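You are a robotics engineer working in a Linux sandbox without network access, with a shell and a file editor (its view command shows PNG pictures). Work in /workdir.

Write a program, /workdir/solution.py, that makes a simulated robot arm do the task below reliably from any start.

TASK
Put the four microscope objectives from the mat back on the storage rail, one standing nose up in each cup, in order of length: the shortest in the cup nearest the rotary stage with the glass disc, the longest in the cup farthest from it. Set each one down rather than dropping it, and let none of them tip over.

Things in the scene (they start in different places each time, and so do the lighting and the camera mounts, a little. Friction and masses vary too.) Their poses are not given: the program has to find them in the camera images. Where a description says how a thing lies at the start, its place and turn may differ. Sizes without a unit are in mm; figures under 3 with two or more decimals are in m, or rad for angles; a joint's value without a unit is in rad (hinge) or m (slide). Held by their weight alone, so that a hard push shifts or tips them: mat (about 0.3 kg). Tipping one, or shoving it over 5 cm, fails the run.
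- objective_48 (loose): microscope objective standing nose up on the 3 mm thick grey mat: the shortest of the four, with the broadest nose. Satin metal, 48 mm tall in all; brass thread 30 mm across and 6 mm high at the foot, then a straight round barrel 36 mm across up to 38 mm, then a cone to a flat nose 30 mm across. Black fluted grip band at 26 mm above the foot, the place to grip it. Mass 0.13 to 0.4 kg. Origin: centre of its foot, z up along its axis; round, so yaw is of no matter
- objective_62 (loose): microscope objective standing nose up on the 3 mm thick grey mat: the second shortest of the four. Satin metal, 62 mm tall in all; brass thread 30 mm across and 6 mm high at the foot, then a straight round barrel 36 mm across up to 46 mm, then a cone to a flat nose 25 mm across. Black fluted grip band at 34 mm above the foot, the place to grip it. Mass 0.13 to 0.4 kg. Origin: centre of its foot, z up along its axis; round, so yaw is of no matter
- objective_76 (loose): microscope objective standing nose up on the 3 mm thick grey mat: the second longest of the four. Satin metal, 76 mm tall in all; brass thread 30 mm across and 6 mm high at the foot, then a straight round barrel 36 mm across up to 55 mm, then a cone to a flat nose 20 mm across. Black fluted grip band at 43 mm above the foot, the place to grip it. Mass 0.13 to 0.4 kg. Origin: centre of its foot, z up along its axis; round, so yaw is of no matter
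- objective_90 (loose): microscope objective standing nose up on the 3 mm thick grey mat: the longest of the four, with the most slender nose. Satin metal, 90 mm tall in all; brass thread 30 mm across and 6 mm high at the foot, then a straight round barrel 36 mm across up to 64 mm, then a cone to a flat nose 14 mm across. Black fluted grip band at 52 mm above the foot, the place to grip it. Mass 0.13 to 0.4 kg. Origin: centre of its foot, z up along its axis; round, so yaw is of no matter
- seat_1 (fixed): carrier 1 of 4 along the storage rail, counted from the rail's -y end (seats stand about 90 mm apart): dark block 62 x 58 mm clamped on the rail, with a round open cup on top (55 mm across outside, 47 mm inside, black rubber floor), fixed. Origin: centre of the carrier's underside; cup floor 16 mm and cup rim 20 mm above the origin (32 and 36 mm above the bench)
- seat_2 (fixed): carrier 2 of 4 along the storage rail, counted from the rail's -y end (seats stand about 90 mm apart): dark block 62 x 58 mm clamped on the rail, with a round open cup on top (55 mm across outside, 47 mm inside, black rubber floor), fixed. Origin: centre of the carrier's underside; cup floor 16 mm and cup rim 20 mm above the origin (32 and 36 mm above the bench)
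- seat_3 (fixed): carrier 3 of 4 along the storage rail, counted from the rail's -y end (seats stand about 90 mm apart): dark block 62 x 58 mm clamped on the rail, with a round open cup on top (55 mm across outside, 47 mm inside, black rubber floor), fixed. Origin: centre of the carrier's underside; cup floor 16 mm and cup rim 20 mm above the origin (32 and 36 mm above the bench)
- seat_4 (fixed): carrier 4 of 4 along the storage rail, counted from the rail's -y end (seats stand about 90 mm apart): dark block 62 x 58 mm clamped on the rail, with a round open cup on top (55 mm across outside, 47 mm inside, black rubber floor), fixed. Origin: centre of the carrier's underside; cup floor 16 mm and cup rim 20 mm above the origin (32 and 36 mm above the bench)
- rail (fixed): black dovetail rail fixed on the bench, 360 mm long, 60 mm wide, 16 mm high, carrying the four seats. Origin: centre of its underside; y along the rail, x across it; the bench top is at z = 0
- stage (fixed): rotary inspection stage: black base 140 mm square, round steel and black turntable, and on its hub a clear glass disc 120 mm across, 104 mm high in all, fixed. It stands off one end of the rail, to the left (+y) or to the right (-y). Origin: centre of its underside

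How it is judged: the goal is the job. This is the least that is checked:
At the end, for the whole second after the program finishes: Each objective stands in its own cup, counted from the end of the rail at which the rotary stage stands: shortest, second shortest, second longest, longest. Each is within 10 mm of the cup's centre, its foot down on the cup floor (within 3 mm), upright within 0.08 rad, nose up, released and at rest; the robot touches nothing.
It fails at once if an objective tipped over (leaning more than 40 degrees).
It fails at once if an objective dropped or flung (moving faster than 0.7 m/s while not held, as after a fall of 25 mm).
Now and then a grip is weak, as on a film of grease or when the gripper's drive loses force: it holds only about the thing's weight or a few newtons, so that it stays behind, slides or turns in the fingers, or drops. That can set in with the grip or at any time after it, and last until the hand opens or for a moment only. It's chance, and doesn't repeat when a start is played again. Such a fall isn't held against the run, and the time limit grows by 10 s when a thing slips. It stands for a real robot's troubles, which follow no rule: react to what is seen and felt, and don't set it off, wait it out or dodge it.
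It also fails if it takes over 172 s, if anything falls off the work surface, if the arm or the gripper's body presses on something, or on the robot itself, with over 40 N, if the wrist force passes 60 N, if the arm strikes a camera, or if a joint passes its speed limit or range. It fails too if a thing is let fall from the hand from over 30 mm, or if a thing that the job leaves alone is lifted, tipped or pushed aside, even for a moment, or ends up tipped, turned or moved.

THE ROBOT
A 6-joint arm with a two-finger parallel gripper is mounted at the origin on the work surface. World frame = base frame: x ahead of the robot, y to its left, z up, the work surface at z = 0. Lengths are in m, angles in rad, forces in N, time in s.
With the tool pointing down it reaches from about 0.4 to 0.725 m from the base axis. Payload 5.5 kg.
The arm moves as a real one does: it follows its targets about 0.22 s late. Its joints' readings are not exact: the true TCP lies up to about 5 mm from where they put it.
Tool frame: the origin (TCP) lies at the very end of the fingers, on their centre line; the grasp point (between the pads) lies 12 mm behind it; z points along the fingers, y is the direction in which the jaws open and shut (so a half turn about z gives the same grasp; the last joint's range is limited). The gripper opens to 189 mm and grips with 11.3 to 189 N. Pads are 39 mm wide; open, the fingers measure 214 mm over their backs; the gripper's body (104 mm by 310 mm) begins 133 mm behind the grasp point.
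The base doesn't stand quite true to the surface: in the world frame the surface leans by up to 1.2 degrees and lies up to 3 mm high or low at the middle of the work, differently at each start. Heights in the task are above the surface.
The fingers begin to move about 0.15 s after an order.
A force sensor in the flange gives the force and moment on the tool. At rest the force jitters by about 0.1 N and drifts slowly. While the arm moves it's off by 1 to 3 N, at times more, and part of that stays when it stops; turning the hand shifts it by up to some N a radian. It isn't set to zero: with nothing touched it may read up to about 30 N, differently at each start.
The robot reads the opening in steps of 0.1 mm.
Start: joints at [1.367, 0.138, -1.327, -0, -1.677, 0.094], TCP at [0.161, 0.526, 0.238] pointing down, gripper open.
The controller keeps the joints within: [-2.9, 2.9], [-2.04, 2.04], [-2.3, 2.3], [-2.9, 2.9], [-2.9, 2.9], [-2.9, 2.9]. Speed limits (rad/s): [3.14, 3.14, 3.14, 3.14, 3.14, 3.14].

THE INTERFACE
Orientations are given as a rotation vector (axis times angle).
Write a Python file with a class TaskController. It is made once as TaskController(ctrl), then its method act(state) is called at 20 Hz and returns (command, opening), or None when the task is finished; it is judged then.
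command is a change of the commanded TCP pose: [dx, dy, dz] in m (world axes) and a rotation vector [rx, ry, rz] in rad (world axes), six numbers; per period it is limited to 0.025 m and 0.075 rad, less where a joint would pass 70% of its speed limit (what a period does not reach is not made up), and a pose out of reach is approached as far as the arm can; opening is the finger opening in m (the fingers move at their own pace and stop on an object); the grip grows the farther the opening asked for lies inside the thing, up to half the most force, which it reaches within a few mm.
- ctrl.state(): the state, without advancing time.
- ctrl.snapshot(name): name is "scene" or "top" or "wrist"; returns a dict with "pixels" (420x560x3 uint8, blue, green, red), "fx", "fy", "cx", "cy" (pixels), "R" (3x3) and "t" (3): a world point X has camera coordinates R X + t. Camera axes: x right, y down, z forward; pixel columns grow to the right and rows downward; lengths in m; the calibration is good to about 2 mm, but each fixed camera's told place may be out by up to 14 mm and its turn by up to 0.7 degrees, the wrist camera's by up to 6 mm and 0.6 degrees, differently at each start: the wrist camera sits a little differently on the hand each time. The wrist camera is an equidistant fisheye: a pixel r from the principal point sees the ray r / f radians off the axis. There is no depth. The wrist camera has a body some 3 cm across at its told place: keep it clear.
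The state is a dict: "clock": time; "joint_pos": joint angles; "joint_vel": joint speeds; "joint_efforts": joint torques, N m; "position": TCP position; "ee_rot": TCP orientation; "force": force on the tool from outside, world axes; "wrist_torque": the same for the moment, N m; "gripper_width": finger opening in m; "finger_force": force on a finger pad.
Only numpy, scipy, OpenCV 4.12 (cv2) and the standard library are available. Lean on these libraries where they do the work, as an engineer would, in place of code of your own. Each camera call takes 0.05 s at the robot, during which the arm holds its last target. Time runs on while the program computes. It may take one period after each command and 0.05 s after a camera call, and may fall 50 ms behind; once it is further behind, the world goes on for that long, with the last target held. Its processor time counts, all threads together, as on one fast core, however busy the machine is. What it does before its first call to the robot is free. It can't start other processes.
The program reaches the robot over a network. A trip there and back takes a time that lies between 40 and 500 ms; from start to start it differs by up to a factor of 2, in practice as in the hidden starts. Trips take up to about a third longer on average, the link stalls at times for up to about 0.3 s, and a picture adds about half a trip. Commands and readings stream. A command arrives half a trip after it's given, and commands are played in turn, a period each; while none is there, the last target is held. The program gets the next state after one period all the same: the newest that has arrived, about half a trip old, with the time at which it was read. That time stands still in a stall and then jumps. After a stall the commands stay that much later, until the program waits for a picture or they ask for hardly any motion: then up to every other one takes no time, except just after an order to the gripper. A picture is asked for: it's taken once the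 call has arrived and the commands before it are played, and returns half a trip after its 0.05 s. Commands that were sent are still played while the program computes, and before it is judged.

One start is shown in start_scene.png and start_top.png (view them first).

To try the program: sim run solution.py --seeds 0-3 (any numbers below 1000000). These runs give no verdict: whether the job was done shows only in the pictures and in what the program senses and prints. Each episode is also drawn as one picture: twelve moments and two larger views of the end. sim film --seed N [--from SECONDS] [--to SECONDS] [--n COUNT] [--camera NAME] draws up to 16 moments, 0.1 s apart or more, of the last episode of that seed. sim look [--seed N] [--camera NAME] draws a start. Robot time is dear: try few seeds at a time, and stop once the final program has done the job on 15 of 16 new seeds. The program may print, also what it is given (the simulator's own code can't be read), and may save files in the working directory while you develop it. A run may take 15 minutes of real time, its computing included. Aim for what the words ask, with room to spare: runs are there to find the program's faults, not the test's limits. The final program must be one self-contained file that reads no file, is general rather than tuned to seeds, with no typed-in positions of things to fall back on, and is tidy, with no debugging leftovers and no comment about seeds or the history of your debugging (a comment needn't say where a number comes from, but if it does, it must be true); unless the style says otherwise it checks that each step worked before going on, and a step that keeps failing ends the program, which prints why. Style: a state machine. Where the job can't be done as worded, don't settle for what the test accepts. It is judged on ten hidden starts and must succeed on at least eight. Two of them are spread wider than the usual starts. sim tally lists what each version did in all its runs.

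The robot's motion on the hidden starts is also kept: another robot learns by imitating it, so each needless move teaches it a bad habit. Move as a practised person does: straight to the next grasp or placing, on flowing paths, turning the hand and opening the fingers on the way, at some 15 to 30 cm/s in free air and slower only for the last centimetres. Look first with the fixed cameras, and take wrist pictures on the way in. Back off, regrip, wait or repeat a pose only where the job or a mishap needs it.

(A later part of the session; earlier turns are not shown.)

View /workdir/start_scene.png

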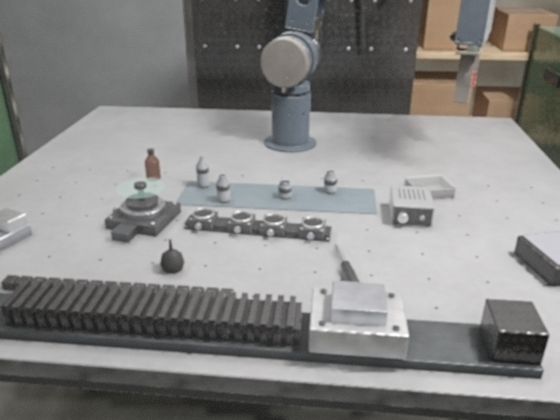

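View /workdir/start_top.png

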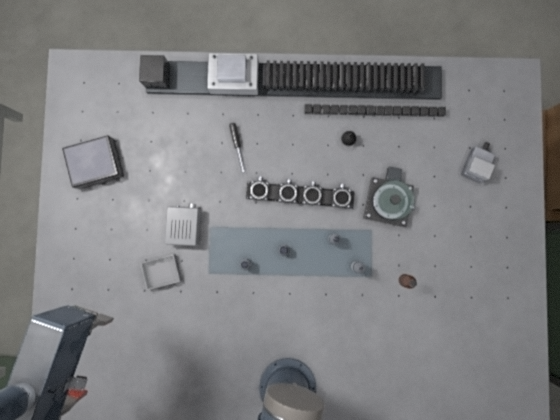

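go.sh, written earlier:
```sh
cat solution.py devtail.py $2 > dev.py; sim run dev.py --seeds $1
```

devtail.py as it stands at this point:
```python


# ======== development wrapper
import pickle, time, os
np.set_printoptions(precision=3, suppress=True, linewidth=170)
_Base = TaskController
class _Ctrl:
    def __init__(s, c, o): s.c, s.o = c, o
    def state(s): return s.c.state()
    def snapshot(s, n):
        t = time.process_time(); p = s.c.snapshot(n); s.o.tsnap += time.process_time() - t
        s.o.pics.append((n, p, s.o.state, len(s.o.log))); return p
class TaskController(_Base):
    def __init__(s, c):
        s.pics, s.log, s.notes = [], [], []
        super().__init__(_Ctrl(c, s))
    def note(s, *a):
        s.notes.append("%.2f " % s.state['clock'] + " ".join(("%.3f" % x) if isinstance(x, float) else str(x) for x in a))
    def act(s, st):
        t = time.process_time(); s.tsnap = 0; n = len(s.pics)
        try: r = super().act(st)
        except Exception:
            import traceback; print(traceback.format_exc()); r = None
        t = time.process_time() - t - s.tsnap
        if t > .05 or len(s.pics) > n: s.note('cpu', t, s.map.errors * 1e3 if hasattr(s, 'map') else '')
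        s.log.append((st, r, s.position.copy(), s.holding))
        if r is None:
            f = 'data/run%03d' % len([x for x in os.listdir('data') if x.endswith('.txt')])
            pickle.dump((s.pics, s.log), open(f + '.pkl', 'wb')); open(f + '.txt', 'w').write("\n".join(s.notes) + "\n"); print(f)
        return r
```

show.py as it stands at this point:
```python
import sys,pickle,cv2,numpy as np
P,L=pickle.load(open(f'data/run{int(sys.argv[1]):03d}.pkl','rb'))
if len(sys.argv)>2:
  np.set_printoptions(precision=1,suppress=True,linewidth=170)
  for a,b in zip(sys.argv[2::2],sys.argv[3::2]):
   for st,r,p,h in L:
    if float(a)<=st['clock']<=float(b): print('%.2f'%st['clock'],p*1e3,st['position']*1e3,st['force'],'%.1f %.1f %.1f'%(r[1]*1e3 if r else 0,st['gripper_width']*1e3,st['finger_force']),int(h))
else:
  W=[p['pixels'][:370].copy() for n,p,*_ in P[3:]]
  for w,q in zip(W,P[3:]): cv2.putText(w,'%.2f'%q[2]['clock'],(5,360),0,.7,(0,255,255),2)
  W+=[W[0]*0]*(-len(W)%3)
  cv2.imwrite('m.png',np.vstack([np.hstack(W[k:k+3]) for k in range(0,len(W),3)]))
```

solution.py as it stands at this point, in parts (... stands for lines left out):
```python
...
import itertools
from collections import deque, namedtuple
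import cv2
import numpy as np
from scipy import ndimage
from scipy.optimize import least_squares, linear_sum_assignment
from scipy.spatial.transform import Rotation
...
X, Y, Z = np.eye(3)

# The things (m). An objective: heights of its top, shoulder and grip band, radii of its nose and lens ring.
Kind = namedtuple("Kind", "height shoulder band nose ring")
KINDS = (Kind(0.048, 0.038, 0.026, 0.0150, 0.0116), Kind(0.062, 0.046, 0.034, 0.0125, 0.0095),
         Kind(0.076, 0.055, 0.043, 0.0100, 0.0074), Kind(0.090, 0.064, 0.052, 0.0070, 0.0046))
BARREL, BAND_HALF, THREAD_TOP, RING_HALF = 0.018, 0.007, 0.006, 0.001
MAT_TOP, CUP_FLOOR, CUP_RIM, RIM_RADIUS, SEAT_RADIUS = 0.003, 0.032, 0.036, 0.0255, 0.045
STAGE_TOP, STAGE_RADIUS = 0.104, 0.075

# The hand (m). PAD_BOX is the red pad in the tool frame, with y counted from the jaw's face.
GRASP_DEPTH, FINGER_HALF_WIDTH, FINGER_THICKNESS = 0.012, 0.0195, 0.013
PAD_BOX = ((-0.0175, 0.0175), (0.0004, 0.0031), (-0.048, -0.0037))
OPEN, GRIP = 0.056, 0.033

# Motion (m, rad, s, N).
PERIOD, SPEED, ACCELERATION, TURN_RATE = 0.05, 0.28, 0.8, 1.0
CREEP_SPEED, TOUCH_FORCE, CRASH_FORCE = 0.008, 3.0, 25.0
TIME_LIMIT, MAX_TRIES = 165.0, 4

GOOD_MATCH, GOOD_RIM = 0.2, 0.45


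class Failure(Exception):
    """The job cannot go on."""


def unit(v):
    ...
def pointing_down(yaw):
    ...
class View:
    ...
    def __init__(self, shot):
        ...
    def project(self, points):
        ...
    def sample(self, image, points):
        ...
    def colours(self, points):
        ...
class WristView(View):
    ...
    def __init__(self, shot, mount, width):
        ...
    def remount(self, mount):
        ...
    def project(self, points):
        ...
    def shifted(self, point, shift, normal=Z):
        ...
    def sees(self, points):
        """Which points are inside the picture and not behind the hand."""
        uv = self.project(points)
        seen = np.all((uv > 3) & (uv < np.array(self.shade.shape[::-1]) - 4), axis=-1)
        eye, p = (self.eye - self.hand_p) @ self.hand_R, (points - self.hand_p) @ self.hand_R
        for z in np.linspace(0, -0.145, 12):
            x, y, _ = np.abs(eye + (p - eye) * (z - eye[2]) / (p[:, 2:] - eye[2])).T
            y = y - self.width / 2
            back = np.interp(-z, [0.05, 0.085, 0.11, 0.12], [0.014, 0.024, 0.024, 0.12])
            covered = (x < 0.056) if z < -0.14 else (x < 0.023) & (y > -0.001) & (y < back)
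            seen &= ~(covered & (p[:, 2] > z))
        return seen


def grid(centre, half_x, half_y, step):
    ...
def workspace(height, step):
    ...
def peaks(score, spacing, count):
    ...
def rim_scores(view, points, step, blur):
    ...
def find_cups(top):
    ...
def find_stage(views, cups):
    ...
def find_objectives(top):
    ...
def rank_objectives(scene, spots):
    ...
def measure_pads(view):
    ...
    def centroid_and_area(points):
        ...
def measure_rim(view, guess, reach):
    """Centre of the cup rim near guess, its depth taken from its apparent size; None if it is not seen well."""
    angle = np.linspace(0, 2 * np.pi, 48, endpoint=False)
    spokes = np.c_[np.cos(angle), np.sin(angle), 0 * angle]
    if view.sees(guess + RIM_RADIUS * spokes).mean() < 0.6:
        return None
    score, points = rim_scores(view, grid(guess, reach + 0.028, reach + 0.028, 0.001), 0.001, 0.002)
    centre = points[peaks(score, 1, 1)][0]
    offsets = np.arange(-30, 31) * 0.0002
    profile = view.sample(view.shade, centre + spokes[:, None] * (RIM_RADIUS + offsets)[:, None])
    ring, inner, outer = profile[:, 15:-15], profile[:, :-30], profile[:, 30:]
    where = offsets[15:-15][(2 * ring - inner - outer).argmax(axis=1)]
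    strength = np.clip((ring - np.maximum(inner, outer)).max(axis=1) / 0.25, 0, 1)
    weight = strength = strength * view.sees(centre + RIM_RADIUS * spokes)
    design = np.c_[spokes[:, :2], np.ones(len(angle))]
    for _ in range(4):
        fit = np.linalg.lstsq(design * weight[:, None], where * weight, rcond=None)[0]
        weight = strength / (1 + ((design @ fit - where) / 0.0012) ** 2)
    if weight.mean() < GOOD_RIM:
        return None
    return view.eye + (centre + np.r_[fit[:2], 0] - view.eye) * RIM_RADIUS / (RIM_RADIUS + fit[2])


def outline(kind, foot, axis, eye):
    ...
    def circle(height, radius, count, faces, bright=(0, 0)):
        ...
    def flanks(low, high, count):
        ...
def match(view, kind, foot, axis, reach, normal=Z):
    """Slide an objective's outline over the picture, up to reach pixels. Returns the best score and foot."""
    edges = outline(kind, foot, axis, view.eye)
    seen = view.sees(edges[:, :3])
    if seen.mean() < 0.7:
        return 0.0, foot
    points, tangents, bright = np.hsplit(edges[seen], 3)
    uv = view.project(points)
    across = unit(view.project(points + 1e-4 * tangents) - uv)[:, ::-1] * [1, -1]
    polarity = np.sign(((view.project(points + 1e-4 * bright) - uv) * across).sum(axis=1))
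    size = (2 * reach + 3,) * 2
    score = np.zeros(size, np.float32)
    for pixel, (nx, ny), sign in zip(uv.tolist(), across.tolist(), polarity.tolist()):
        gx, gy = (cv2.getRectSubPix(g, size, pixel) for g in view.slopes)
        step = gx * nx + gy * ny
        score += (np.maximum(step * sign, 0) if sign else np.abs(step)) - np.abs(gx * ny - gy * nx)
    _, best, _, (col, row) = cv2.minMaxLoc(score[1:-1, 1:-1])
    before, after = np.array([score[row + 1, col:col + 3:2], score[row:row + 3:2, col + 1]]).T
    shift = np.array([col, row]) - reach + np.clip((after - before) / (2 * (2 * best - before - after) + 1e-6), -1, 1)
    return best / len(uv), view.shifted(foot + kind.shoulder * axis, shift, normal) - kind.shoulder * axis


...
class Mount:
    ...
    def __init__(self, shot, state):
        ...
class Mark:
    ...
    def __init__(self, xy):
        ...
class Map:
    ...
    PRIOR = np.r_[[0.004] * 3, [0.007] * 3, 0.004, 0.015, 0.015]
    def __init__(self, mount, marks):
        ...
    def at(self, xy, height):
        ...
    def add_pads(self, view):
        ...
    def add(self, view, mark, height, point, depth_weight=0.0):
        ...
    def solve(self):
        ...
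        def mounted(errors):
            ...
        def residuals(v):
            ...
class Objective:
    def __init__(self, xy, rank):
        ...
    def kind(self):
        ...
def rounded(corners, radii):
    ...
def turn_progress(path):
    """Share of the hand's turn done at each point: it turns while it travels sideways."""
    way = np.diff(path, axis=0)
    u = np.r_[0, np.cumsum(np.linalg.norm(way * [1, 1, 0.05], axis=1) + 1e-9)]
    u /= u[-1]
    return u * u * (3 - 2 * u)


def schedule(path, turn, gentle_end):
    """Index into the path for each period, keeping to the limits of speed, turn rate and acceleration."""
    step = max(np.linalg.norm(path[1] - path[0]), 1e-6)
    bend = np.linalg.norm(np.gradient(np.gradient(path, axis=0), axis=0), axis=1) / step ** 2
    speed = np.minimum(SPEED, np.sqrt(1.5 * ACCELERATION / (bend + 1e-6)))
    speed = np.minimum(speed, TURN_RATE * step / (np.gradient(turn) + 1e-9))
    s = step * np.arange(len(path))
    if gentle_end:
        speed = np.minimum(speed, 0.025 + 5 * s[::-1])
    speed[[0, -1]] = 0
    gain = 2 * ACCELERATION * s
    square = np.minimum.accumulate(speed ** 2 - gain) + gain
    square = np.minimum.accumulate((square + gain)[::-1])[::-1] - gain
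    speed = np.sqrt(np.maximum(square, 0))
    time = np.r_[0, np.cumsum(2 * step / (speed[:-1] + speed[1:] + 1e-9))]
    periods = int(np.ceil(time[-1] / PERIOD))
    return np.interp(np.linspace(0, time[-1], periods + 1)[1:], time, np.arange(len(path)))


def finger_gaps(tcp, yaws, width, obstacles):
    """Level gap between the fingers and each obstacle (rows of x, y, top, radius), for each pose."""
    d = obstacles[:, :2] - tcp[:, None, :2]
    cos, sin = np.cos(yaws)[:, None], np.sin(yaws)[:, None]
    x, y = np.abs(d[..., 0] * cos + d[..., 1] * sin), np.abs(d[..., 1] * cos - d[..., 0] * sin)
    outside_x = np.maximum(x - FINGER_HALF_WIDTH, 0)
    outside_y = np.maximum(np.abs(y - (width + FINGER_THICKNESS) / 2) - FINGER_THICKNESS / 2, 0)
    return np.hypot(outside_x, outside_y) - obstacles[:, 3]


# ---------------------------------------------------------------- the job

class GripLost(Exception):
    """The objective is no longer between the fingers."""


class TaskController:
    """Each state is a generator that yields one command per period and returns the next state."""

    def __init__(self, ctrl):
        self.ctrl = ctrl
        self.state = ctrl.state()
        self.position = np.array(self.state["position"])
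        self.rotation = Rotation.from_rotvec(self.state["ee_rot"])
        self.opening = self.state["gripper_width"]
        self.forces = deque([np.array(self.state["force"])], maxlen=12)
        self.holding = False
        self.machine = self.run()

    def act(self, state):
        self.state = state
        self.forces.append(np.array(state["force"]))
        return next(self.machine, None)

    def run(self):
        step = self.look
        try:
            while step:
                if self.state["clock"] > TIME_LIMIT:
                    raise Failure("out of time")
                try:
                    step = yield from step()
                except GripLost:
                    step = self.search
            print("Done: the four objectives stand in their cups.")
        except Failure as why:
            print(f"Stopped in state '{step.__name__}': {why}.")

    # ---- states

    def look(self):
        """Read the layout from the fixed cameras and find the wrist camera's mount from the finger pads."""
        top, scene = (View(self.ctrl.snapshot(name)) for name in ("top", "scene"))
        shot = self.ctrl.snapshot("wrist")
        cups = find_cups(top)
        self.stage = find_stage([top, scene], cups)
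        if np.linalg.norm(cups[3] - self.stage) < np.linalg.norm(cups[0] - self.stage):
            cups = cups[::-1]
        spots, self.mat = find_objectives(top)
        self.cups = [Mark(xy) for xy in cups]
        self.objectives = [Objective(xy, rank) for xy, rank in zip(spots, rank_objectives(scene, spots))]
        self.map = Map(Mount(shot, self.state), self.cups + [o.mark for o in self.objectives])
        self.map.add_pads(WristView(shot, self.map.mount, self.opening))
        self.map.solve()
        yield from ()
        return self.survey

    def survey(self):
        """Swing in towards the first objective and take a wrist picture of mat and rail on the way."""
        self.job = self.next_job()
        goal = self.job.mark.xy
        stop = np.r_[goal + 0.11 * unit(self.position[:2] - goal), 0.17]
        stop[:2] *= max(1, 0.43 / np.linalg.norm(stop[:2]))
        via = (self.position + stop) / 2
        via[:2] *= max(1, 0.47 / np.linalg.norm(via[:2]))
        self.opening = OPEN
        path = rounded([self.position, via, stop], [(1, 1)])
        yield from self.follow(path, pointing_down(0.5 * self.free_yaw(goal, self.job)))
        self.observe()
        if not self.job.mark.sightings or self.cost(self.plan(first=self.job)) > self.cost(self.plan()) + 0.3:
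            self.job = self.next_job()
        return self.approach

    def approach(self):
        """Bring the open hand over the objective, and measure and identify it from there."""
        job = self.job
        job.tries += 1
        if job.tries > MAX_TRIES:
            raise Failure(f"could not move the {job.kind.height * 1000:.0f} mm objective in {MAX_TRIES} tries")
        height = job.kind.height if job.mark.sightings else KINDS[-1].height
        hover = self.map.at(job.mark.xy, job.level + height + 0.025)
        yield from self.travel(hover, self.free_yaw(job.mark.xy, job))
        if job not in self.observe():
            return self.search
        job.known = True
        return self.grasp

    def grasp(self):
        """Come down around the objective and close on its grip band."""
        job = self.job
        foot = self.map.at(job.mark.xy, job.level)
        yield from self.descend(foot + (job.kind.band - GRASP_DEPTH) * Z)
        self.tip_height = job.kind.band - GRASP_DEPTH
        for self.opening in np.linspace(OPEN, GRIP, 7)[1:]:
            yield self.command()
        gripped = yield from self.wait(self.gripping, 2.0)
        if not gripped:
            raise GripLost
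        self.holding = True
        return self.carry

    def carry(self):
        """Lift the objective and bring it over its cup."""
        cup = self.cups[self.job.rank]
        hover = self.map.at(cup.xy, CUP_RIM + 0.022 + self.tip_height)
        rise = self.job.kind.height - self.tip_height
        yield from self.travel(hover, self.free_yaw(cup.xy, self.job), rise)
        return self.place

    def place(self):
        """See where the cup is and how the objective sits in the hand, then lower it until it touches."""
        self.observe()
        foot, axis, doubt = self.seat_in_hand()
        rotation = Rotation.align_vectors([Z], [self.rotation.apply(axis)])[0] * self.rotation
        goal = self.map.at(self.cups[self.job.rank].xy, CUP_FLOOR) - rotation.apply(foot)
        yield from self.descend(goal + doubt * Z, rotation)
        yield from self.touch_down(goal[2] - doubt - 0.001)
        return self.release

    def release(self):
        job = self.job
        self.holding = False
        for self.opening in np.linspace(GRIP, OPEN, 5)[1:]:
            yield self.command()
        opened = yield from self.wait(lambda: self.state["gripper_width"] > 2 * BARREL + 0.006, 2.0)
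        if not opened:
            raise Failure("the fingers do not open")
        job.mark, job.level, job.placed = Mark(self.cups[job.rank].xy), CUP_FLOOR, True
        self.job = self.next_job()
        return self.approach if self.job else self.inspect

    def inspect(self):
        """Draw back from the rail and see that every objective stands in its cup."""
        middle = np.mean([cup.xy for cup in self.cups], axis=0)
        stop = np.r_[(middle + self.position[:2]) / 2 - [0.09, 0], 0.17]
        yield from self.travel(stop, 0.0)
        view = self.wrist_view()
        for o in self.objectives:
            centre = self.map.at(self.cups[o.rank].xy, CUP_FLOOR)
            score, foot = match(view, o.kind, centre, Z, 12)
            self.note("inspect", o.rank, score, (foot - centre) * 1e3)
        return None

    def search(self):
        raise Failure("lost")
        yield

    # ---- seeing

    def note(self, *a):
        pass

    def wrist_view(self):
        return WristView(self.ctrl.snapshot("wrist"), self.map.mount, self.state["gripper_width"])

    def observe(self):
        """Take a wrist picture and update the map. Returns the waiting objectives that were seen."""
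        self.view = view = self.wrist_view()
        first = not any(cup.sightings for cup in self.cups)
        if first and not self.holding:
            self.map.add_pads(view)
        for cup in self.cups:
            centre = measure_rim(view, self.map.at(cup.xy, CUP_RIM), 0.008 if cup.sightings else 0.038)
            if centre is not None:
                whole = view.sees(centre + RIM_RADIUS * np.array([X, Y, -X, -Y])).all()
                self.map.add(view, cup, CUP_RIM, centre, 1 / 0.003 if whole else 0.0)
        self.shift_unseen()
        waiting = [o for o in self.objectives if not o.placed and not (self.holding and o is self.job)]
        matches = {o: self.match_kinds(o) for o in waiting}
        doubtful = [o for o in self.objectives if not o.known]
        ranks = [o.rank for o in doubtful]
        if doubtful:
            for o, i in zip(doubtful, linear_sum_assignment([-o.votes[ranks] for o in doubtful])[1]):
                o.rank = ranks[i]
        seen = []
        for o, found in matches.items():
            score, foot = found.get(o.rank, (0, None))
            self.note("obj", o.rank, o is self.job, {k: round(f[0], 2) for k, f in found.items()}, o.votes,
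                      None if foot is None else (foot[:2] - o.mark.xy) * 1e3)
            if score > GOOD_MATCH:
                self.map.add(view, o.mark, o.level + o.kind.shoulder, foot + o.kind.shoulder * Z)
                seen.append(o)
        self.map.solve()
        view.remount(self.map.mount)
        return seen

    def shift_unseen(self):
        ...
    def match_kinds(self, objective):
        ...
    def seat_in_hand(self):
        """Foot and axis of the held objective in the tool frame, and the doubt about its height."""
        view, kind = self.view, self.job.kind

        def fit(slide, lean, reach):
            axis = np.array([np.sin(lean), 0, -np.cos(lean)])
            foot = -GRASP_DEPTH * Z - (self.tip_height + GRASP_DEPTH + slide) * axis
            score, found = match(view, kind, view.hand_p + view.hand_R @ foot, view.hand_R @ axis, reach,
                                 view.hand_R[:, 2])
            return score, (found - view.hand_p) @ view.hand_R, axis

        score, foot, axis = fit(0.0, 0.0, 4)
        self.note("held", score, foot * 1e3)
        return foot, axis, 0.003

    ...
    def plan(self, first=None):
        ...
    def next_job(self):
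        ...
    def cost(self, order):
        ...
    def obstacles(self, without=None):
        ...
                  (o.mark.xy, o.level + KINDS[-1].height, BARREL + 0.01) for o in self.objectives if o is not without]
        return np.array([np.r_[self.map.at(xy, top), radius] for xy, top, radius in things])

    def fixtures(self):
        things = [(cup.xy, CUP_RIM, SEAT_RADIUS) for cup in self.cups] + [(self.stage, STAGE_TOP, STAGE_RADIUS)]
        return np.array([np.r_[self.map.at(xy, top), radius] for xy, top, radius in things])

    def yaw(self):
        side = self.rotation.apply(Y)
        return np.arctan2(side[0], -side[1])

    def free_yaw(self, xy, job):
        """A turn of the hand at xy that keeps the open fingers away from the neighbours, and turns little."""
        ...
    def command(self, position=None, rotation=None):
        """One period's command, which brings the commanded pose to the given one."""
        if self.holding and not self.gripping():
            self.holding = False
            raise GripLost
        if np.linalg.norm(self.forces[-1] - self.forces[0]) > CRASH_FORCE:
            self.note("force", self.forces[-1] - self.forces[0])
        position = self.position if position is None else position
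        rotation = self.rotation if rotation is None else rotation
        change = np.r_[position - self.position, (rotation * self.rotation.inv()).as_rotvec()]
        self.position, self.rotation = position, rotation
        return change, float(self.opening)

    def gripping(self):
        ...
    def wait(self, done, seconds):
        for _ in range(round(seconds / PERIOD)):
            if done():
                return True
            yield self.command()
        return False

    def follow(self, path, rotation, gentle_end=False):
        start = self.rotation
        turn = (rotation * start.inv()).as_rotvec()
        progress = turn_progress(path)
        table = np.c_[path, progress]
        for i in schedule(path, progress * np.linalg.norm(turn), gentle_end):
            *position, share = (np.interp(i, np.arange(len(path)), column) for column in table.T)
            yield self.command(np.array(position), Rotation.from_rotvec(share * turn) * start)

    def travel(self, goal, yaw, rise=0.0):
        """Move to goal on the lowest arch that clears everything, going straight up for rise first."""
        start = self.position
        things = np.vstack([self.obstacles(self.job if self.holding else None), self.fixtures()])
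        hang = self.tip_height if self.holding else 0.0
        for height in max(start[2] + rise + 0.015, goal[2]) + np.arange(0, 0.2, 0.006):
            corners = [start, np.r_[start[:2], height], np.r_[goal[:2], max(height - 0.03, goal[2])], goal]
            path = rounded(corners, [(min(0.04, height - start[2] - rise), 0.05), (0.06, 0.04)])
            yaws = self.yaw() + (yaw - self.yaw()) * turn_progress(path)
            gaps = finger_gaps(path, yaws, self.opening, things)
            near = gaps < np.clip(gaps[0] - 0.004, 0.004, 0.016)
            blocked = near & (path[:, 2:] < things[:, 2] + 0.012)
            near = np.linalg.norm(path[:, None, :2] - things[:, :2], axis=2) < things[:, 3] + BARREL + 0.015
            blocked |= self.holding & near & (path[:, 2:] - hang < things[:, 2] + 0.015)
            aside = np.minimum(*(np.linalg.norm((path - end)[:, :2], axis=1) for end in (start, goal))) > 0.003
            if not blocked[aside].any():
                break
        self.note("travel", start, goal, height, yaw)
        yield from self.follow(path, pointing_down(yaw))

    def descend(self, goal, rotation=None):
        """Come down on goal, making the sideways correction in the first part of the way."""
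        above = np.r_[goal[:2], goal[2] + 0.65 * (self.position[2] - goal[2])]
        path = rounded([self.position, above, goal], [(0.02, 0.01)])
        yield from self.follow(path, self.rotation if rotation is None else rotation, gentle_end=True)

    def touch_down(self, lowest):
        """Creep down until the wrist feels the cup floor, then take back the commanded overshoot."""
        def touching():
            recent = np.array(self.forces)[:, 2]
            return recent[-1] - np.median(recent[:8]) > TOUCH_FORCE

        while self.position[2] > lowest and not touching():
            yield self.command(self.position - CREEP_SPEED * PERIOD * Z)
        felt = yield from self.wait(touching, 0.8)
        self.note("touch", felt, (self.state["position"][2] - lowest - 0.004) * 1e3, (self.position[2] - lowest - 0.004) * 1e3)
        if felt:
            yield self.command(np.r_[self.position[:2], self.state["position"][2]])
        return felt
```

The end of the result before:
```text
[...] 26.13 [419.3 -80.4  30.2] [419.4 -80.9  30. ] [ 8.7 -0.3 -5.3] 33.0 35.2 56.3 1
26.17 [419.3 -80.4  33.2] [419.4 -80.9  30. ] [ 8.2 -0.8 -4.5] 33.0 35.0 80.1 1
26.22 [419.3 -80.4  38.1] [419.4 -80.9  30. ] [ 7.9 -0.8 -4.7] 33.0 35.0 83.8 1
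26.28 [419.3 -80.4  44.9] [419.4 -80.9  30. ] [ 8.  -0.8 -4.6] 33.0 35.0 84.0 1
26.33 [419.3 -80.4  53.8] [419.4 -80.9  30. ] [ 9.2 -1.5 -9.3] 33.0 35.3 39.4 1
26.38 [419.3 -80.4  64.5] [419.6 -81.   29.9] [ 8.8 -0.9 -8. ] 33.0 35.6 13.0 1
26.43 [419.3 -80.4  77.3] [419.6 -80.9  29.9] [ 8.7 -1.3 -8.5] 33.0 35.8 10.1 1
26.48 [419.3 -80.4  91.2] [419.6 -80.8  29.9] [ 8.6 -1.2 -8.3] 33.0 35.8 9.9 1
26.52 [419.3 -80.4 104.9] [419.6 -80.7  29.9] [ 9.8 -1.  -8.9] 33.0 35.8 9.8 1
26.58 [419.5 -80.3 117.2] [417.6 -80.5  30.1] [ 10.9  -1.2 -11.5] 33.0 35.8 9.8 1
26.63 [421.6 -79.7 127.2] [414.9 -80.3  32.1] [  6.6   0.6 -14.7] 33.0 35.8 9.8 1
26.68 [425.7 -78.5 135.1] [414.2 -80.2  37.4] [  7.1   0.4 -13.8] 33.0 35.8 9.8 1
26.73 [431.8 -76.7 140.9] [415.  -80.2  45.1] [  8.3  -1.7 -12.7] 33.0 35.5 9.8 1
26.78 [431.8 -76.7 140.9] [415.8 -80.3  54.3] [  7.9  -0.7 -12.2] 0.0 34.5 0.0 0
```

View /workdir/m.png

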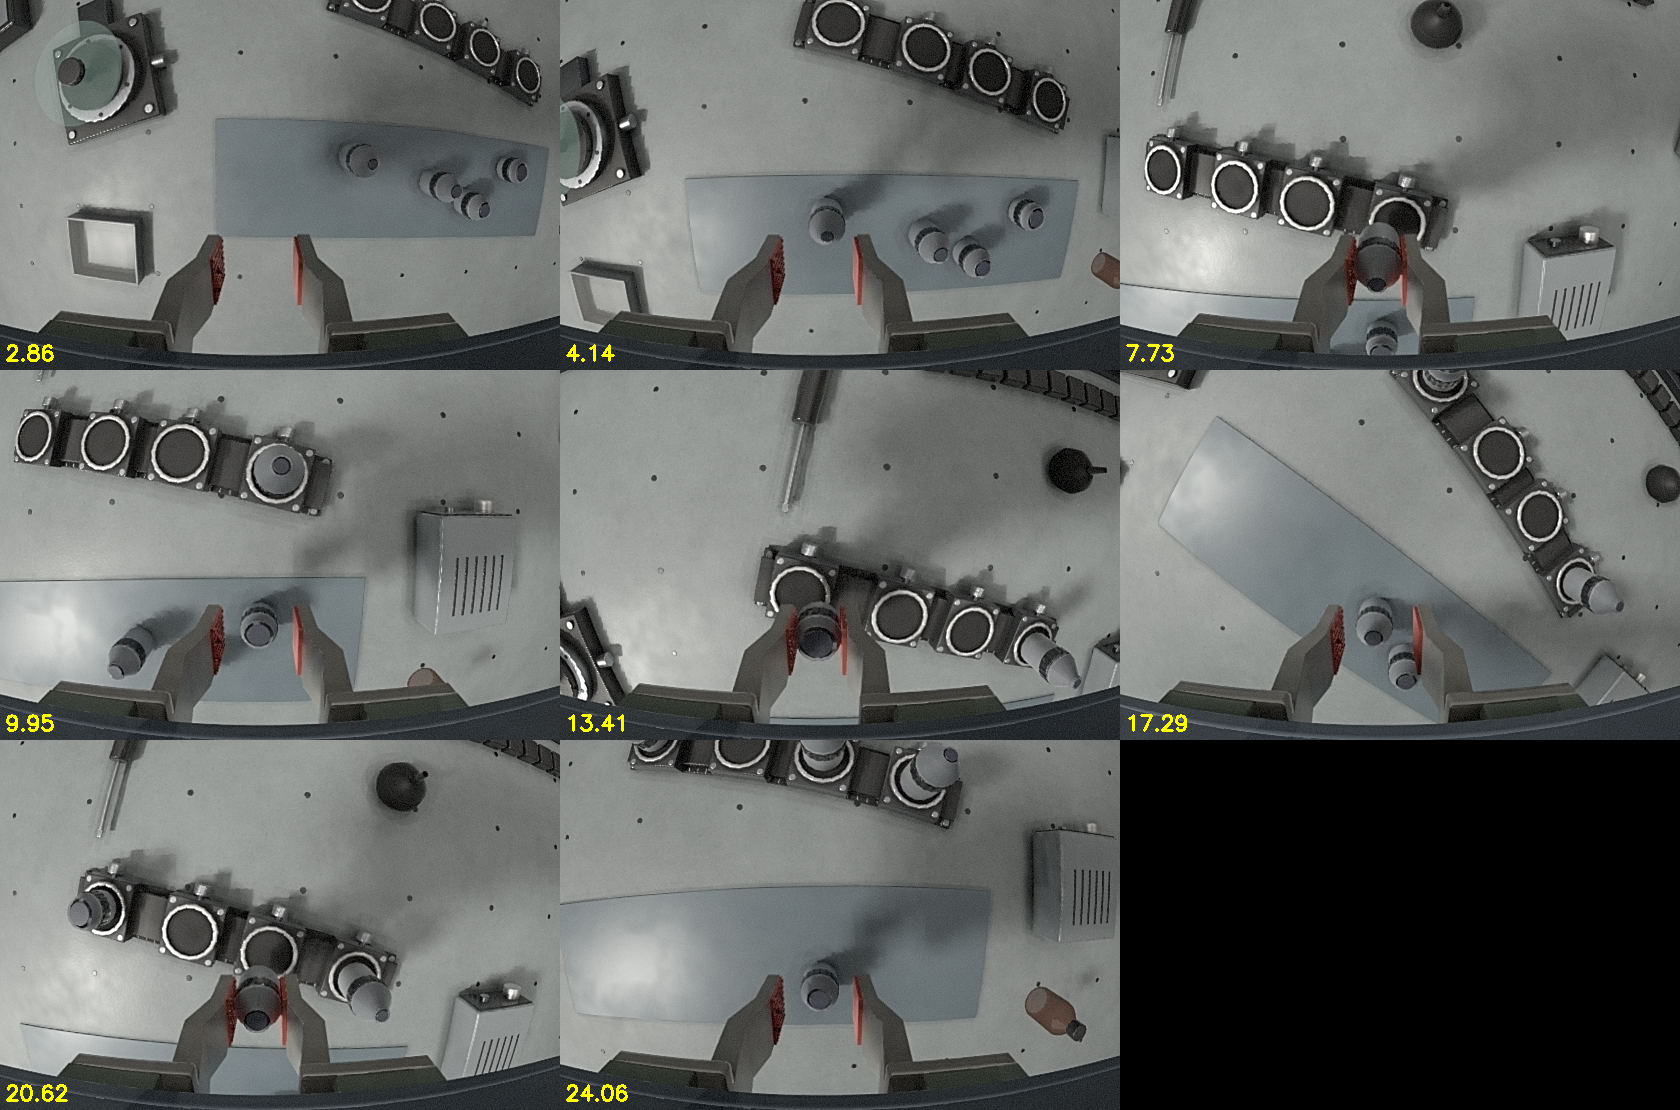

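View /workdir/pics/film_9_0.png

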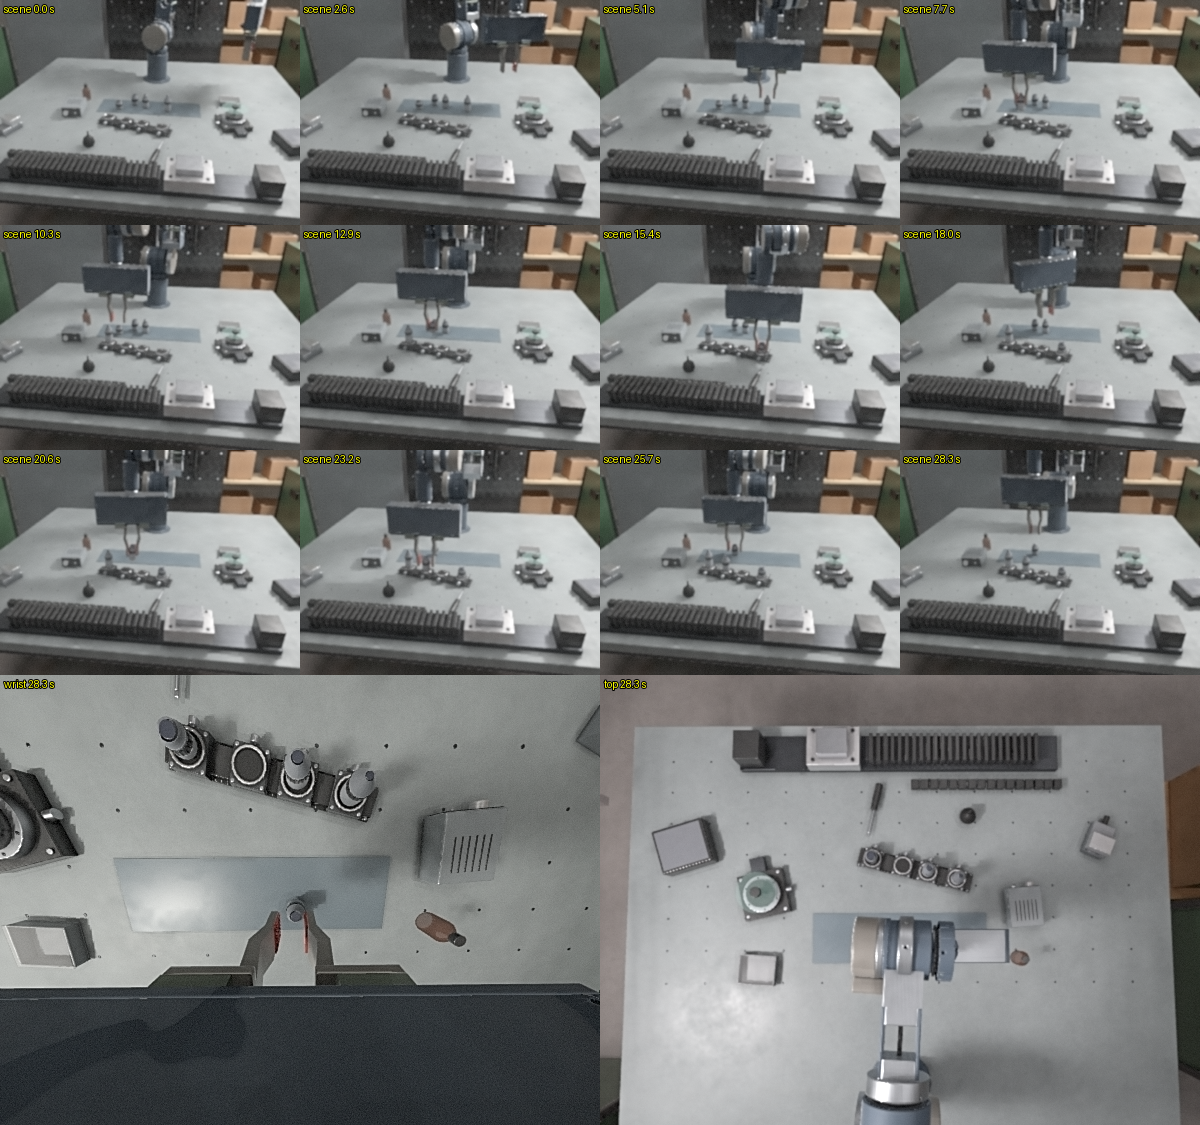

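```bash
cd /workdir; cat > ed.py <<'E'
def edit(*reps,f='solution.py'):
    s=open(f).read()
    for r in reps:
        if len(r)==2:
            assert s.count(r[0])==1,(s.count(r[0]),r[0]); s=s.replace(*r)
        else:
            assert s.count(r[0])==1,r[0]
            a=s.index(r[0]); b=s.index(r[1],a) if r[1] else len(s); s=s[:a]+r[2]+s[b:]
    open(f,'w').write(s)
E
python3 - <<'E'
from ed import edit
edit(("CREEP_SPEED, TOUCH_FORCE, CRASH_FORCE = 0.008, 3.0, 25.0","CREEP_SPEED, CREEP_LEAD, TOUCH_FORCE, BUMP_FORCE = 0.01, 0.0025, 3.5, 15.0"),
('''Centre of the cup rim near guess, its depth taken from its apparent size; None if it is not seen well."""''','''How much of the cup rim near guess is seen (0 to 1), and its centre, at the depth its size implies."""'''),
("mean() < 0.6:\n        return None","mean() < 0.6:\n        return 0.0, guess"),
("    if weight.mean() < GOOD_RIM:\n        return None\n    return view.eye +","    return weight.mean(), view.eye +"),
("GOOD_MATCH, GOOD_RIM = 0.2, 0.45","GOOD_MATCH, GOOD_RIM, WHOLE_RIM = 0.2, 0.5, 0.85"),
("        for cup in self.cups:\n            centre","        self.shift_unseen()",'''        filled = [o.rank for o in self.objectives if o.placed]
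        for cup in (cup for rank, cup in enumerate(self.cups) if rank not in filled):
            share, centre = measure_rim(view, self.map.at(cup.xy, CUP_RIM), 0.008 if cup.sightings else 0.038)
            if share > GOOD_RIM:
                self.map.add(view, cup, CUP_RIM, centre, 1 / 0.004 if share > WHOLE_RIM else 0.0)
'''),
("seen.mean() < 0.7","seen.mean() < 0.55"),
("def schedule(path, turn, gentle_end)","def schedule(path, turn, gentle)"),
("    if gentle_end:\n        speed = np.minimum(speed, 0.025 + 5 * s[::-1])\n","    for wanted, distance in zip(gentle, (s, s[::-1])):\n        if wanted:\n            speed = np.minimum(speed, 0.025 + 5 * distance)\n"),
("def follow(self, path, rotation, gentle_end=False):\n","def follow(self, path, rotation, gentle=(False, False)):\n        \"\"\"Move along path while turning to rotation; gentle asks for a slow start and a slow end.\"\"\"\n"),
("np.linalg.norm(turn), gentle_end)","np.linalg.norm(turn), gentle)"),
("gentle_end=True","(False, True)"),
("max(start[2] + rise + 0.015, goal[2])","max(start[2] + rise + 0.015 * (rise > 0), goal[2] + 0.012)"),
("max(height - 0.03, goal[2])]","max(height - 0.03, goal[2] + 0.012)]"),
("        yield from self.follow(path, pointing_down(yaw))","        yield from self.follow(path, pointing_down(yaw), (self.holding, False))"),
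("        self.tip_height = job.kind.band - GRASP_DEPTH\n",""),
("        self.holding = True\n","        self.holding = True\n        self.grasp_height = self.state[\"position\"][2]\n"),
("CUP_RIM + 0.022 + self.tip_height","CUP_RIM + 0.017 + self.tip_height"),
("    def yaw(self):",'''    @property
    def tip_height(self):
        """How far above the held objective's foot the finger tips took hold."""
        return self.grasp_height - self.map.at(self.job.mark.xy, self.job.level)[2]

    def yaw(self):'''),
("        yield from self.descend(goal + doubt","        return self.release",'''        hanging = np.median(self.forces, axis=0)[2]
        yield from self.descend(goal + doubt * Z, rotation)
        yield from self.touch_down(goal[2], doubt, hanging)
'''),
("return foot, axis, 0.003","return foot, axis, 0.002"),
("        if np.linalg.norm(self.forces[-1] - self.forces[0]) > CRASH_FORCE:","        position = self.position if",""),
("    def touch_down",None,'''    def touch_down(self, expected, doubt, hanging):
        """Creep down until the wrist feels the floor. The command leads the arm by little, which bounds the force."""
        deadline = self.state["clock"] + 6.0
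        while self.state["clock"] < deadline:
            height, push = self.state["position"][2], self.state["force"][2] - hanging
            if push > (TOUCH_FORCE if height < expected + doubt + 0.003 else BUMP_FORCE):
                self.note("touch", (height - expected) * 1e3, (self.position[2] - expected) * 1e3, push)
                yield self.command(np.r_[self.position[:2], height])
                return True
            if height < expected - doubt - 0.005:
                break
            lowest = min(height - CREEP_LEAD, expected + doubt - CREEP_LEAD, self.position[2])
            yield self.command(np.r_[self.position[:2], max(self.position[2] - CREEP_SPEED * PERIOD, lowest)])
        self.note("no touch")
        return False
'''),
("    def search(self):","    # ---- seeing",'''    def search(self):
        job = self.job
        spot = np.array(self.state["position"][:2])
        self.note("LOST", self.state["position"], self.state["gripper_width"], self.state["finger_force"])
        self.opening = OPEN
        yield from self.travel(np.r_[spot, 0.14], self.yaw())
        yield from self.wait(lambda: False, 0.3)
        view = self.wrist_view()
        score, foot = match(view, job.kind, self.map.at(spot, MAT_TOP), Z, 40)
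        score, foot = match(view, job.kind, foot, Z, 3)
        self.note("search", score, foot)
        if score < 0.3:
            raise Failure("lost")
        job.mark = Mark(foot[:2])
        self.map.add(view, job.mark, job.level + job.kind.shoulder, foot + job.kind.shoulder * Z)
        return self.approach

'''))
edit(("        s.log.append(","        if s.holding and st['finger_force'] < 45 and not getattr(s, 'weak', 0) and len(s.log) > 1 and s.log[-2][3]: s.note('WEAK', st['finger_force'], st['position'])\n        s.weak = s.holding and st['finger_force'] < 45\n        s.log.append("),f='devtail.py')
E
cat > replay.py <<'E'
import sys,pickle
exec(open('solution.py').read())
np.set_printoptions(precision=2,suppress=True,linewidth=170)
P,L=pickle.load(open(f'data/run{int(sys.argv[1]):03d}.pkl','rb'))
q=list(P)
class C:
    def state(s): return P[0][2]
    def snapshot(s,n): x=q.pop(0); T.state=x[2]; return x[1]
T=TaskController(C()); list(T.look()); T.job=T.next_job()
while q:
    i=q[0][3]; h=L[i-1][3]; T.holding=h
    if h:
        j=i-1
        while L[j-1][3]: j-=1
        g=L[j][0]['position']; T.job=min([o for o in T.objectives if not o.placed],key=lambda o:np.linalg.norm(o.mark.xy-g[:2])); T.grasp_height=g[2]
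    n=len(T.map.sightings); T.observe(); print(T.state['clock'],T.map.errors*1e3)
    if h:
        T.note=print; T.seat_in_hand(); T.note=lambda *a:0; T.job.placed=True
m=T.map
for k,hh,R,p,s,w in m.sightings:
    pt=m.at(m.marks[k].xy,hh) if k>=0 else np.zeros(3)
    qq=((pt-p)@R-m.mount.p)@m.mount.R
    print(k,p,(unit(s)-unit(qq))[:2]*325,'depth %.1f'%(1e3*(np.linalg.norm(s)-np.linalg.norm(qq))) if w else '')
E
python3 replay.py 0
```

```text
2.8583 [ 1.96 -3.82  1.02  3.33  2.26  1.39 -2.52 -2.03  8.89]
4.1417 [  2.07  -3.11   1.24   2.48  -0.26   3.04  -0.2  -15.42  16.93]
7.7333 [ 1.92 -4.31  1.33  2.88  4.46  3.23  4.36  5.32 13.06]
held 0.0 [-0.   0.  38.5]
9.95 [ 1.93 -4.65  1.33  2.85  5.75  3.    4.65  4.45 11.83]
13.4083 [ 1.68 -4.63  1.23  3.99  5.71  3.21  4.89  5.65 12.89]
held 0.0 [ 0.   -0.   14.84]
17.2917 [ 1.41 -4.49  0.85  5.9   5.02  3.33  5.15  7.44 13.5 ]
20.6167 [ 1.43 -4.47  0.85  5.82  4.96  3.36  5.15  7.63 13.34]
held 0.0 [ 0.    0.   31.96]
24.0583 [ 1.43 -4.48  0.85  5.85  5.01  3.4   5.25  6.68 13.51]
-1 [-0.    0.1   0.03] [-0.18 -0.38] 
-1 [-0.   -0.1   0.03] [-0.08 -0.07] 
-1 [-0.    0.03  0.03] [ 0.14 -0.41] 
-1 [-0.   -0.03  0.03] [-0.04  0.63] 
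1 [0.4  0.21 0.18] [-0.08  0.08] depth 7.0
2 [0.4  0.21 0.18] [-0.05  0.09] depth 10.0
3 [0.4  0.21 0.18] [-0.05 -0.1 ] depth 11.7
4 [0.4  0.21 0.18] [-0.28 -0.15] 
5 [0.4  0.21 0.18] [-0.   -0.09] 
6 [0.4  0.21 0.18] [ 0.11 -0.07] 
7 [0.4  0.21 0.18] [ 0.12 -0.02] 
0 [0.47 0.1  0.14] [ 0.18 -0.19] 
1 [0.47 0.1  0.14] [ 0.02 -0.05] depth 6.3
2 [0.47 0.1  0.14] [ 0.1  -0.02] depth 7.1
3 [0.47 0.1  0.14] [ 0.13 -0.14] depth 7.8
4 [0.47 0.1  0.14] [0.25 0.11] 
5 [0.47 0.1  0.14] [-0.11  0.13] 
6 [0.47 0.1  0.14] [ 0.03 -0.03] 
7 [0.47 0.1  0.14] [-0.15 -0.03] 
0 [ 0.61 -0.16  0.1 ] [-0.07  0.25] depth 5.3
1 [ 0.61 -0.16  0.1 ] [-0.04  0.2 ] depth 6.1
2 [ 0.61 -0.16  0.1 ] [-0.2   0.26] depth 3.0
3 [ 0.61 -0.16  0.1 ] [-0.21  0.24] 
0 [ 0.5  -0.16  0.09] [-0.14 -0.21] depth 1.7
1 [ 0.5  -0.16  0.09] [-0.16 -0.15] depth 2.7
2 [ 0.5  -0.16  0.09] [-0.06 -0.24] depth 0.8
7 [ 0.5  -0.16  0.09] [0.05 0.04] 
0 [0.67 0.07 0.08] [0.1  0.23] 
1 [0.67 0.07 0.08] [0.14 0.22] 
1 [ 0.47 -0.01  0.12] [ 0.33 -0.15] depth 4.2
2 [ 0.47 -0.01  0.12] [ 0.17 -0.08] depth 4.7
5 [ 0.47 -0.01  0.12] [0.12 0.02] 
1 [ 0.62 -0.08  0.1 ] [-0.05  0.18] depth 3.9
2 [ 0.62 -0.08  0.1 ] [0.01 0.23] 
6 [ 0.43 -0.08  0.09] [-0.09  0.1 ]
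```

```bash
cd /workdir; python3 - <<'E'
from ed import edit
edit(("0.036, 0.0255,","0.036, 0.0251,"),
("np.linspace(0, -0.145, 12)","np.r_[np.linspace(0, -0.13, 11), -0.187]"),
("(x < 0.056) if z < -0.14","(x < 0.054) if z < -0.14"))
E
python3 replay.py 0 | head -14; sh go.sh 1-4; cat data/run00[1-4].txt | grep -v -e 'obj . False' -e travel
```

```text
2.8583 [ 2.31 -3.31  1.39  1.39  0.25  1.43  0.67  1.84  6.2 ]
4.1417 [ 2.02 -3.83  1.34  2.52  2.44  2.4   2.84 -1.79 10.85]
7.7333 [ 1.34 -4.7   1.1   5.5   6.09  3.87  5.58  3.46 10.  ]
held 0.40610405142980677 [ 0.98 -0.02 37.52]
9.95 [ 1.59 -5.29  1.2   4.36  8.38  3.76  6.03  0.4  10.25]
13.4083 [ 1.75 -5.32  1.27  3.63  8.5   3.56  5.96 -0.35 10.3 ]
held 0.365026315053304 [ 1.    0.43 12.95]
17.2917 [ 1.49 -5.13  0.86  5.62  7.45  3.56  6.24  1.62 11.7 ]
20.6167 [ 1.48 -5.13  0.86  5.66  7.43  3.57  6.25  1.72 11.73]
held 0.520142894145871 [ 0.72  0.53 30.21]
24.0583 [ 1.55 -5.18  0.9   5.32  7.58  3.58  6.18  2.14 11.44]
-1 [-0.    0.1   0.03] [-0.15 -0.46] 
-1 [-0.   -0.1   0.03] [-0.09 -0.  ] 
-1 [-0.    0.03  0.03] [ 0.05 -0.44] 
seed 1: ran (40.63 s)
  peaks (forces smoothed over 0.04 s; joint_speed as a share of its limit): {'wrist_N': 21.36, 'joint_speed': 0.28}
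  printed:
    Done: the four objectives stand in their cups.
    data/run004
seed 2: ran (22.01 s)
  peaks (forces smoothed over 0.04 s; joint_speed as a share of its limit): {'wrist_N': 38.93, 'joint_speed': 0.23}
  printed:
    Stopped in state 'search': lost.
    data/run001
seed 3: ran (34.42 s, 0.05 s of it while the program computed)
  peaks (forces smoothed over 0.04 s; joint_speed as a share of its limit): {'wrist_N': 21.89, 'joint_speed': 0.23}
  printed:
    Done: the four objectives stand in their cups.
    data/run002
seed 4: ran (35.58 s, 0.05 s of it while the program computed)
  peaks (forces smoothed over 0.04 s; joint_speed as a share of its limit): {'wrist_N': 18.85, 'joint_speed': 0.29}
  printed:
    Done: the four objectives stand in their cups.
    data/run003
seed 1 drawn, picture: /workdir/pics/film_13_1.png
seed 2 drawn, picture: /workdir/pics/film_13_2.png
seed 3 drawn, picture: /workdir/pics/film_13_3.png
seed 4 drawn, picture: /workdir/pics/film_13_4.png
4 run
0.00 cpu 0.097 [ 3.051 -2.988 -1.238  1.672 -3.288 -3.166  0.     0.     0.   ]
2.55 obj 3 True {3: 0.46, 1: 0.23, 2: 0.23, 0: 0.32} [-0.145 -0.234 -0.233  0.03 ] [1.958 1.966]
2.55 cpu 0.083 [ 3.187 -2.48  -1.152  0.819 -4.919 -3.459  1.399  1.281 -0.094]
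3.62 obj 3 True {3: 0.5, 1: 0.19, 2: 0.24, 0: 0.2} [-0.451 -0.543 -0.499  0.03 ] [-0.346  1.279]
3.62 cpu 0.052 [ 2.919 -2.537 -1.259  2.093 -5.007 -5.416  2.353 -1.868  5.585]
5.72 WEAK 35.194 [0.398 0.237 0.048]
7.51 held 0.393 [ 2.39   0.099 40.279]
7.51 cpu 0.032 [ 2.922 -2.967 -1.284  2.138 -3.486 -6.306  2.481 -0.372  8.26 ]
8.69 touch 3.274 -0.500 19.943
10.35 obj 0 True {1: 0.27, 2: 0.23, 0: 0.52} [ 0.03  -0.249 -0.292  0.   ] [-12.327 -16.684]
10.35 cpu 0.047 [ 2.975 -2.772 -1.262  1.905 -4.201 -6.052  2.257  0.187  7.66 ]
14.43 held 0.320 [ 0.465  0.312 15.411]
14.43 cpu 0.024 [ 3.161 -2.86  -1.171  1.061 -3.989 -6.797  2.235  1.351 10.392]
15.97 touch 0.079 -2.380 5.774
18.82 obj 1 True {1: 0.0, 2: 0.0} [0.   0.03 0.   0.  ] [-14.575 -13.972]
18.82 LOST [ 0.47  -0.149  0.136] 0.056 0.000
18.82 cpu 0.032 [ 3.178 -2.886 -1.16   0.976 -3.888 -6.795  2.296  0.693 10.183]
20.34 search -0.016 [ 0.424 -0.169  0.004]
20.34 cpu 0.008 [ 3.178 -2.886 -1.16   0.976 -3.888 -6.795  2.296  0.693 10.183]
0.00 cpu 0.087 [-0.77  -1.82   1.92   0.07  -1.068  2.195  0.     0.     0.   ]
3.15 obj 0 True {2: 0.26, 3: 0.19, 0: 0.46, 1: 0.23} [ 0.03  -0.228 -0.197 -0.269] [ -6.8   -12.664]
3.15 cpu 0.127 [-0.732 -1.731  2.074 -0.561 -1.3    1.156  1.198  0.931  5.798]
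4.42 obj 0 True {2: 0.21, 3: 0.2, 0: 0.59, 1: 0.27} [ 0.03  -0.546 -0.575 -0.655] [ 0.844 -1.803]
4.42 cpu 0.091 [-0.811 -3.506  1.964 -0.146  5.391 -1.571  1.143 15.321  0.96 ]
7.78 held 0.448 [ 0.85   0.025 15.022]
7.78 cpu 0.028 [-1.118 -3.206  1.818  1.267  4.532  0.22   0.762 14.856  2.986]
9.62 touch -0.973 -3.328 6.649
11.87 obj 3 True {2: 0.21, 3: 0.46, 1: 0.18} [-0.487 -0.856 -0.769  0.03 ] [0.047 0.262]
11.87 cpu 0.048 [-1.064 -3.161  1.829  1.053  4.349  0.099  0.726 15.929  3.871]
14.91 held 0.412 [ 0.602  0.133 40.712]
14.91 cpu 0.024 [-0.94  -3.173  1.875  0.503  4.372 -0.075  0.699 15.821  4.514]
16.69 touch -1.142 -3.339 6.110
18.59 obj 1 True {2: 0.22, 1: 0.48} [-0.413  0.03  -0.894 -0.848] [-0.046  0.112]
18.59 cpu 0.032 [-1.037 -3.226  1.816  0.991  4.59   0.078  0.775 14.008  3.537]
22.28 held 0.510 [ 0.515  0.104 22.794]
22.28 cpu 0.015 [-1.035 -3.231  1.814  0.991  4.632  0.209  0.794 13.925  3.298]
24.23 touch -1.584 -4.039 5.216
25.98 obj 2 True {2: 0.46} [-0.454 -0.795  0.03  -0.645] [ 0.16  -0.562]
25.98 cpu 0.016 [-0.999 -3.201  1.819  0.849  4.486  0.063  0.641 16.089  4.307]
29.28 held 0.471 [ 0.418  0.224 31.798]
29.28 cpu 0.014 [-0.991 -3.205  1.826  0.805  4.509  0.098  0.663 16.266  4.376]
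31.07 touch -0.900 -3.334 7.918
32.73 inspect 2 0.636 [-0.768  0.116 -0.   ]
32.73 inspect 3 0.418 [-0.793 -1.263  0.   ]
32.73 inspect 0 0.558 [-0.051  1.08  -0.   ]
32.73 inspect 1 0.668 [-0.122  0.208 -0.   ]
32.73 cpu 0.016 [-0.991 -3.205  1.826  0.805  4.509  0.098  0.663 16.266  4.376]
0.00 cpu 0.092 [-0.591 -1.784 -4.862 -1.891 -1.572  2.073  0.     0.     0.   ]
2.56 obj 3 True {3: 0.49, 2: 0.27, 1: 0.25, 0: 0.25} [-0.24  -0.24  -0.223  0.03 ] [-5.483 -1.813]
2.56 cpu 0.108 [-0.469 -1.813 -4.84  -2.091 -1.543  2.611  0.233 -0.113 -0.327]
3.72 obj 3 True {3: 0.51, 2: 0.27, 1: 0.24, 0: 0.22} [-0.524 -0.502 -0.457  0.03 ] [-1.179  2.126]
3.72 cpu 0.091 [-0.524 -1.849 -4.64  -2.184 -1.463  2.42   4.198 -3.102  3.669]
7.30 held 0.421 [ 0.986 -0.026 40.114]
7.30 cpu 0.028 [-1.735 -1.589 -5.069  3.045 -2.345  3.402  5.535  2.22   3.658]
10.25 touch -5.229 -7.564 5.496
12.86 obj 0 True {2: 0.25, 1: 0.34, 0: 0.39} [ 0.03  -0.395 -0.601 -0.499] [-0.819  0.886]
12.86 cpu 0.050 [-1.904 -2.134 -5.139  3.8   -0.293  3.082  6.31  -4.768 -0.578]
15.82 held 0.374 [-0.394  0.179 14.571]
15.82 cpu 0.021 [-1.615 -2.304 -5.036  2.528  0.442  3.584  6.231 -6.014 -1.969]
17.82 touch -2.578 -4.816 6.121
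19.62 obj 1 True {2: 0.29, 1: 0.45} [-0.366  0.03  -0.565 -0.179] [-0.182  0.112]
19.62 cpu 0.024 [-1.684 -2.285 -5.064  2.832  0.375  3.634  6.244 -6.264 -2.3  ]
23.18 held 0.482 [ 0.333  0.239 22.668]
23.18 cpu 0.020 [-1.644 -2.354 -5.054  2.661  0.652  3.711  6.277 -6.215 -2.672]
25.23 touch -2.915 -5.263 3.770
26.97 obj 2 True {2: 0.54} [-0.776 -0.729  0.03  -0.287] [ 0.258 -0.026]
26.97 cpu 0.016 [-1.624 -2.332 -5.046  2.574  0.572  3.73   6.246 -6.106 -2.665]
30.27 held 0.503 [ 0.273  0.151 31.749]
30.27 cpu 0.012 [-1.622 -2.35  -5.044  2.565  0.638  3.714  6.27  -6.055 -2.499]
32.34 touch -2.785 -5.246 6.988
33.92 inspect 3 0.446 [ 1.032 -0.616 -0.   ]
33.92 inspect 2 0.689 [ 0.743  0.176 -0.   ]
33.92 inspect 1 0.559 [ 0.74   0.763 -0.   ]
33.92 inspect 0 0.432 [ 1.118  1.176 -0.   ]
33.92 cpu 0.016 [-1.622 -2.35  -5.044  2.565  0.638  3.714  6.27  -6.055 -2.499]
0.00 cpu 0.088 [ 1.826  1.822 -0.686  1.01   2.165  4.486  0.     0.     0.   ]
2.83 obj 3 True {3: 0.42, 2: 0.19, 0: 0.17, 1: 0.17} [-0.257 -0.258 -0.234  0.03 ] [ 14.59  -21.232]
2.83 cpu 0.100 [ 2.117  1.614 -0.378  1.168  2.605  4.554  0.259 -0.353 -0.253]
4.12 obj 3 True {3: 0.47, 2: 0.22, 0: 0.18, 1: 0.18} [-0.544 -0.549 -0.482  0.03 ] [-1.189  2.254]
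4.12 cpu 0.084 [ 2.326  1.9    0.001  0.713  1.056  3.447  3.484 -6.402  1.449]
7.93 held 0.482 [-0.069  0.53  41.103]
7.93 cpu 0.031 [ 2.329  1.969  0.021  0.667  0.786  3.503  3.508 -5.617 -1.875]
11.22 touch -4.691 -7.050 5.775
13.62 obj 2 True {2: 0.47, 0: 0.28, 1: 0.43} [-0.193 -0.039  0.03   0.   ] [ 10.327 -25.322]
13.62 cpu 0.048 [ 2.08   2.009 -0.058  1.853  0.406  2.201  3.925 -7.699 -4.172]
18.15 held 0.515 [ 0.652  0.258 32.013]
18.15 cpu 0.020 [ 2.216  1.974 -0.005  1.257  0.534  2.128  3.831 -9.041 -3.336]
20.48 touch -2.523 -4.981 6.553
22.43 obj 1 True {0: 0.33, 1: 0.4} [-0.562  0.03  -0.522 -0.492] [-0.284 -0.509]
22.43 cpu 0.016 [ 2.07   1.877 -0.08   1.909  0.959  2.375  3.954 -8.758 -3.181]
25.91 held 0.445 [ 0.368  0.073 22.737]
25.91 cpu 0.020 [ 2.06   1.921 -0.081  1.955  0.778  2.328  3.918 -9.034 -3.196]
28.24 touch -2.426 -4.723 4.901
30.59 obj 0 True {0: 0.43} [ 0.03  -0.445 -0.605 -0.519] [ 0.641 -0.393]
30.59 cpu 0.012 [ 2.033  1.786 -0.121  2.121  1.315  2.314  3.844 -9.277 -2.877]
34.77 held 0.465 [-0.036 -0.004 14.788]
34.77 cpu 0.016 [ 2.074  1.789 -0.104  1.947  1.287  2.214  3.822 -9.244 -3.002]
37.06 touch -2.160 -4.626 6.239
38.85 inspect 3 0.400 [ 0.56   2.308 -0.   ]
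38.85 inspect 2 0.584 [-0.085  1.332  0.   ]
38.85 inspect 0 0.450 [ 0.907 -0.25  -0.   ]
38.85 inspect 1 0.670 [ 0.528 -0.209  0.   ]
38.85 cpu 0.020 [ 2.074  1.789 -0.104  1.947  1.287  2.214  3.822 -9.244 -3.002]
```

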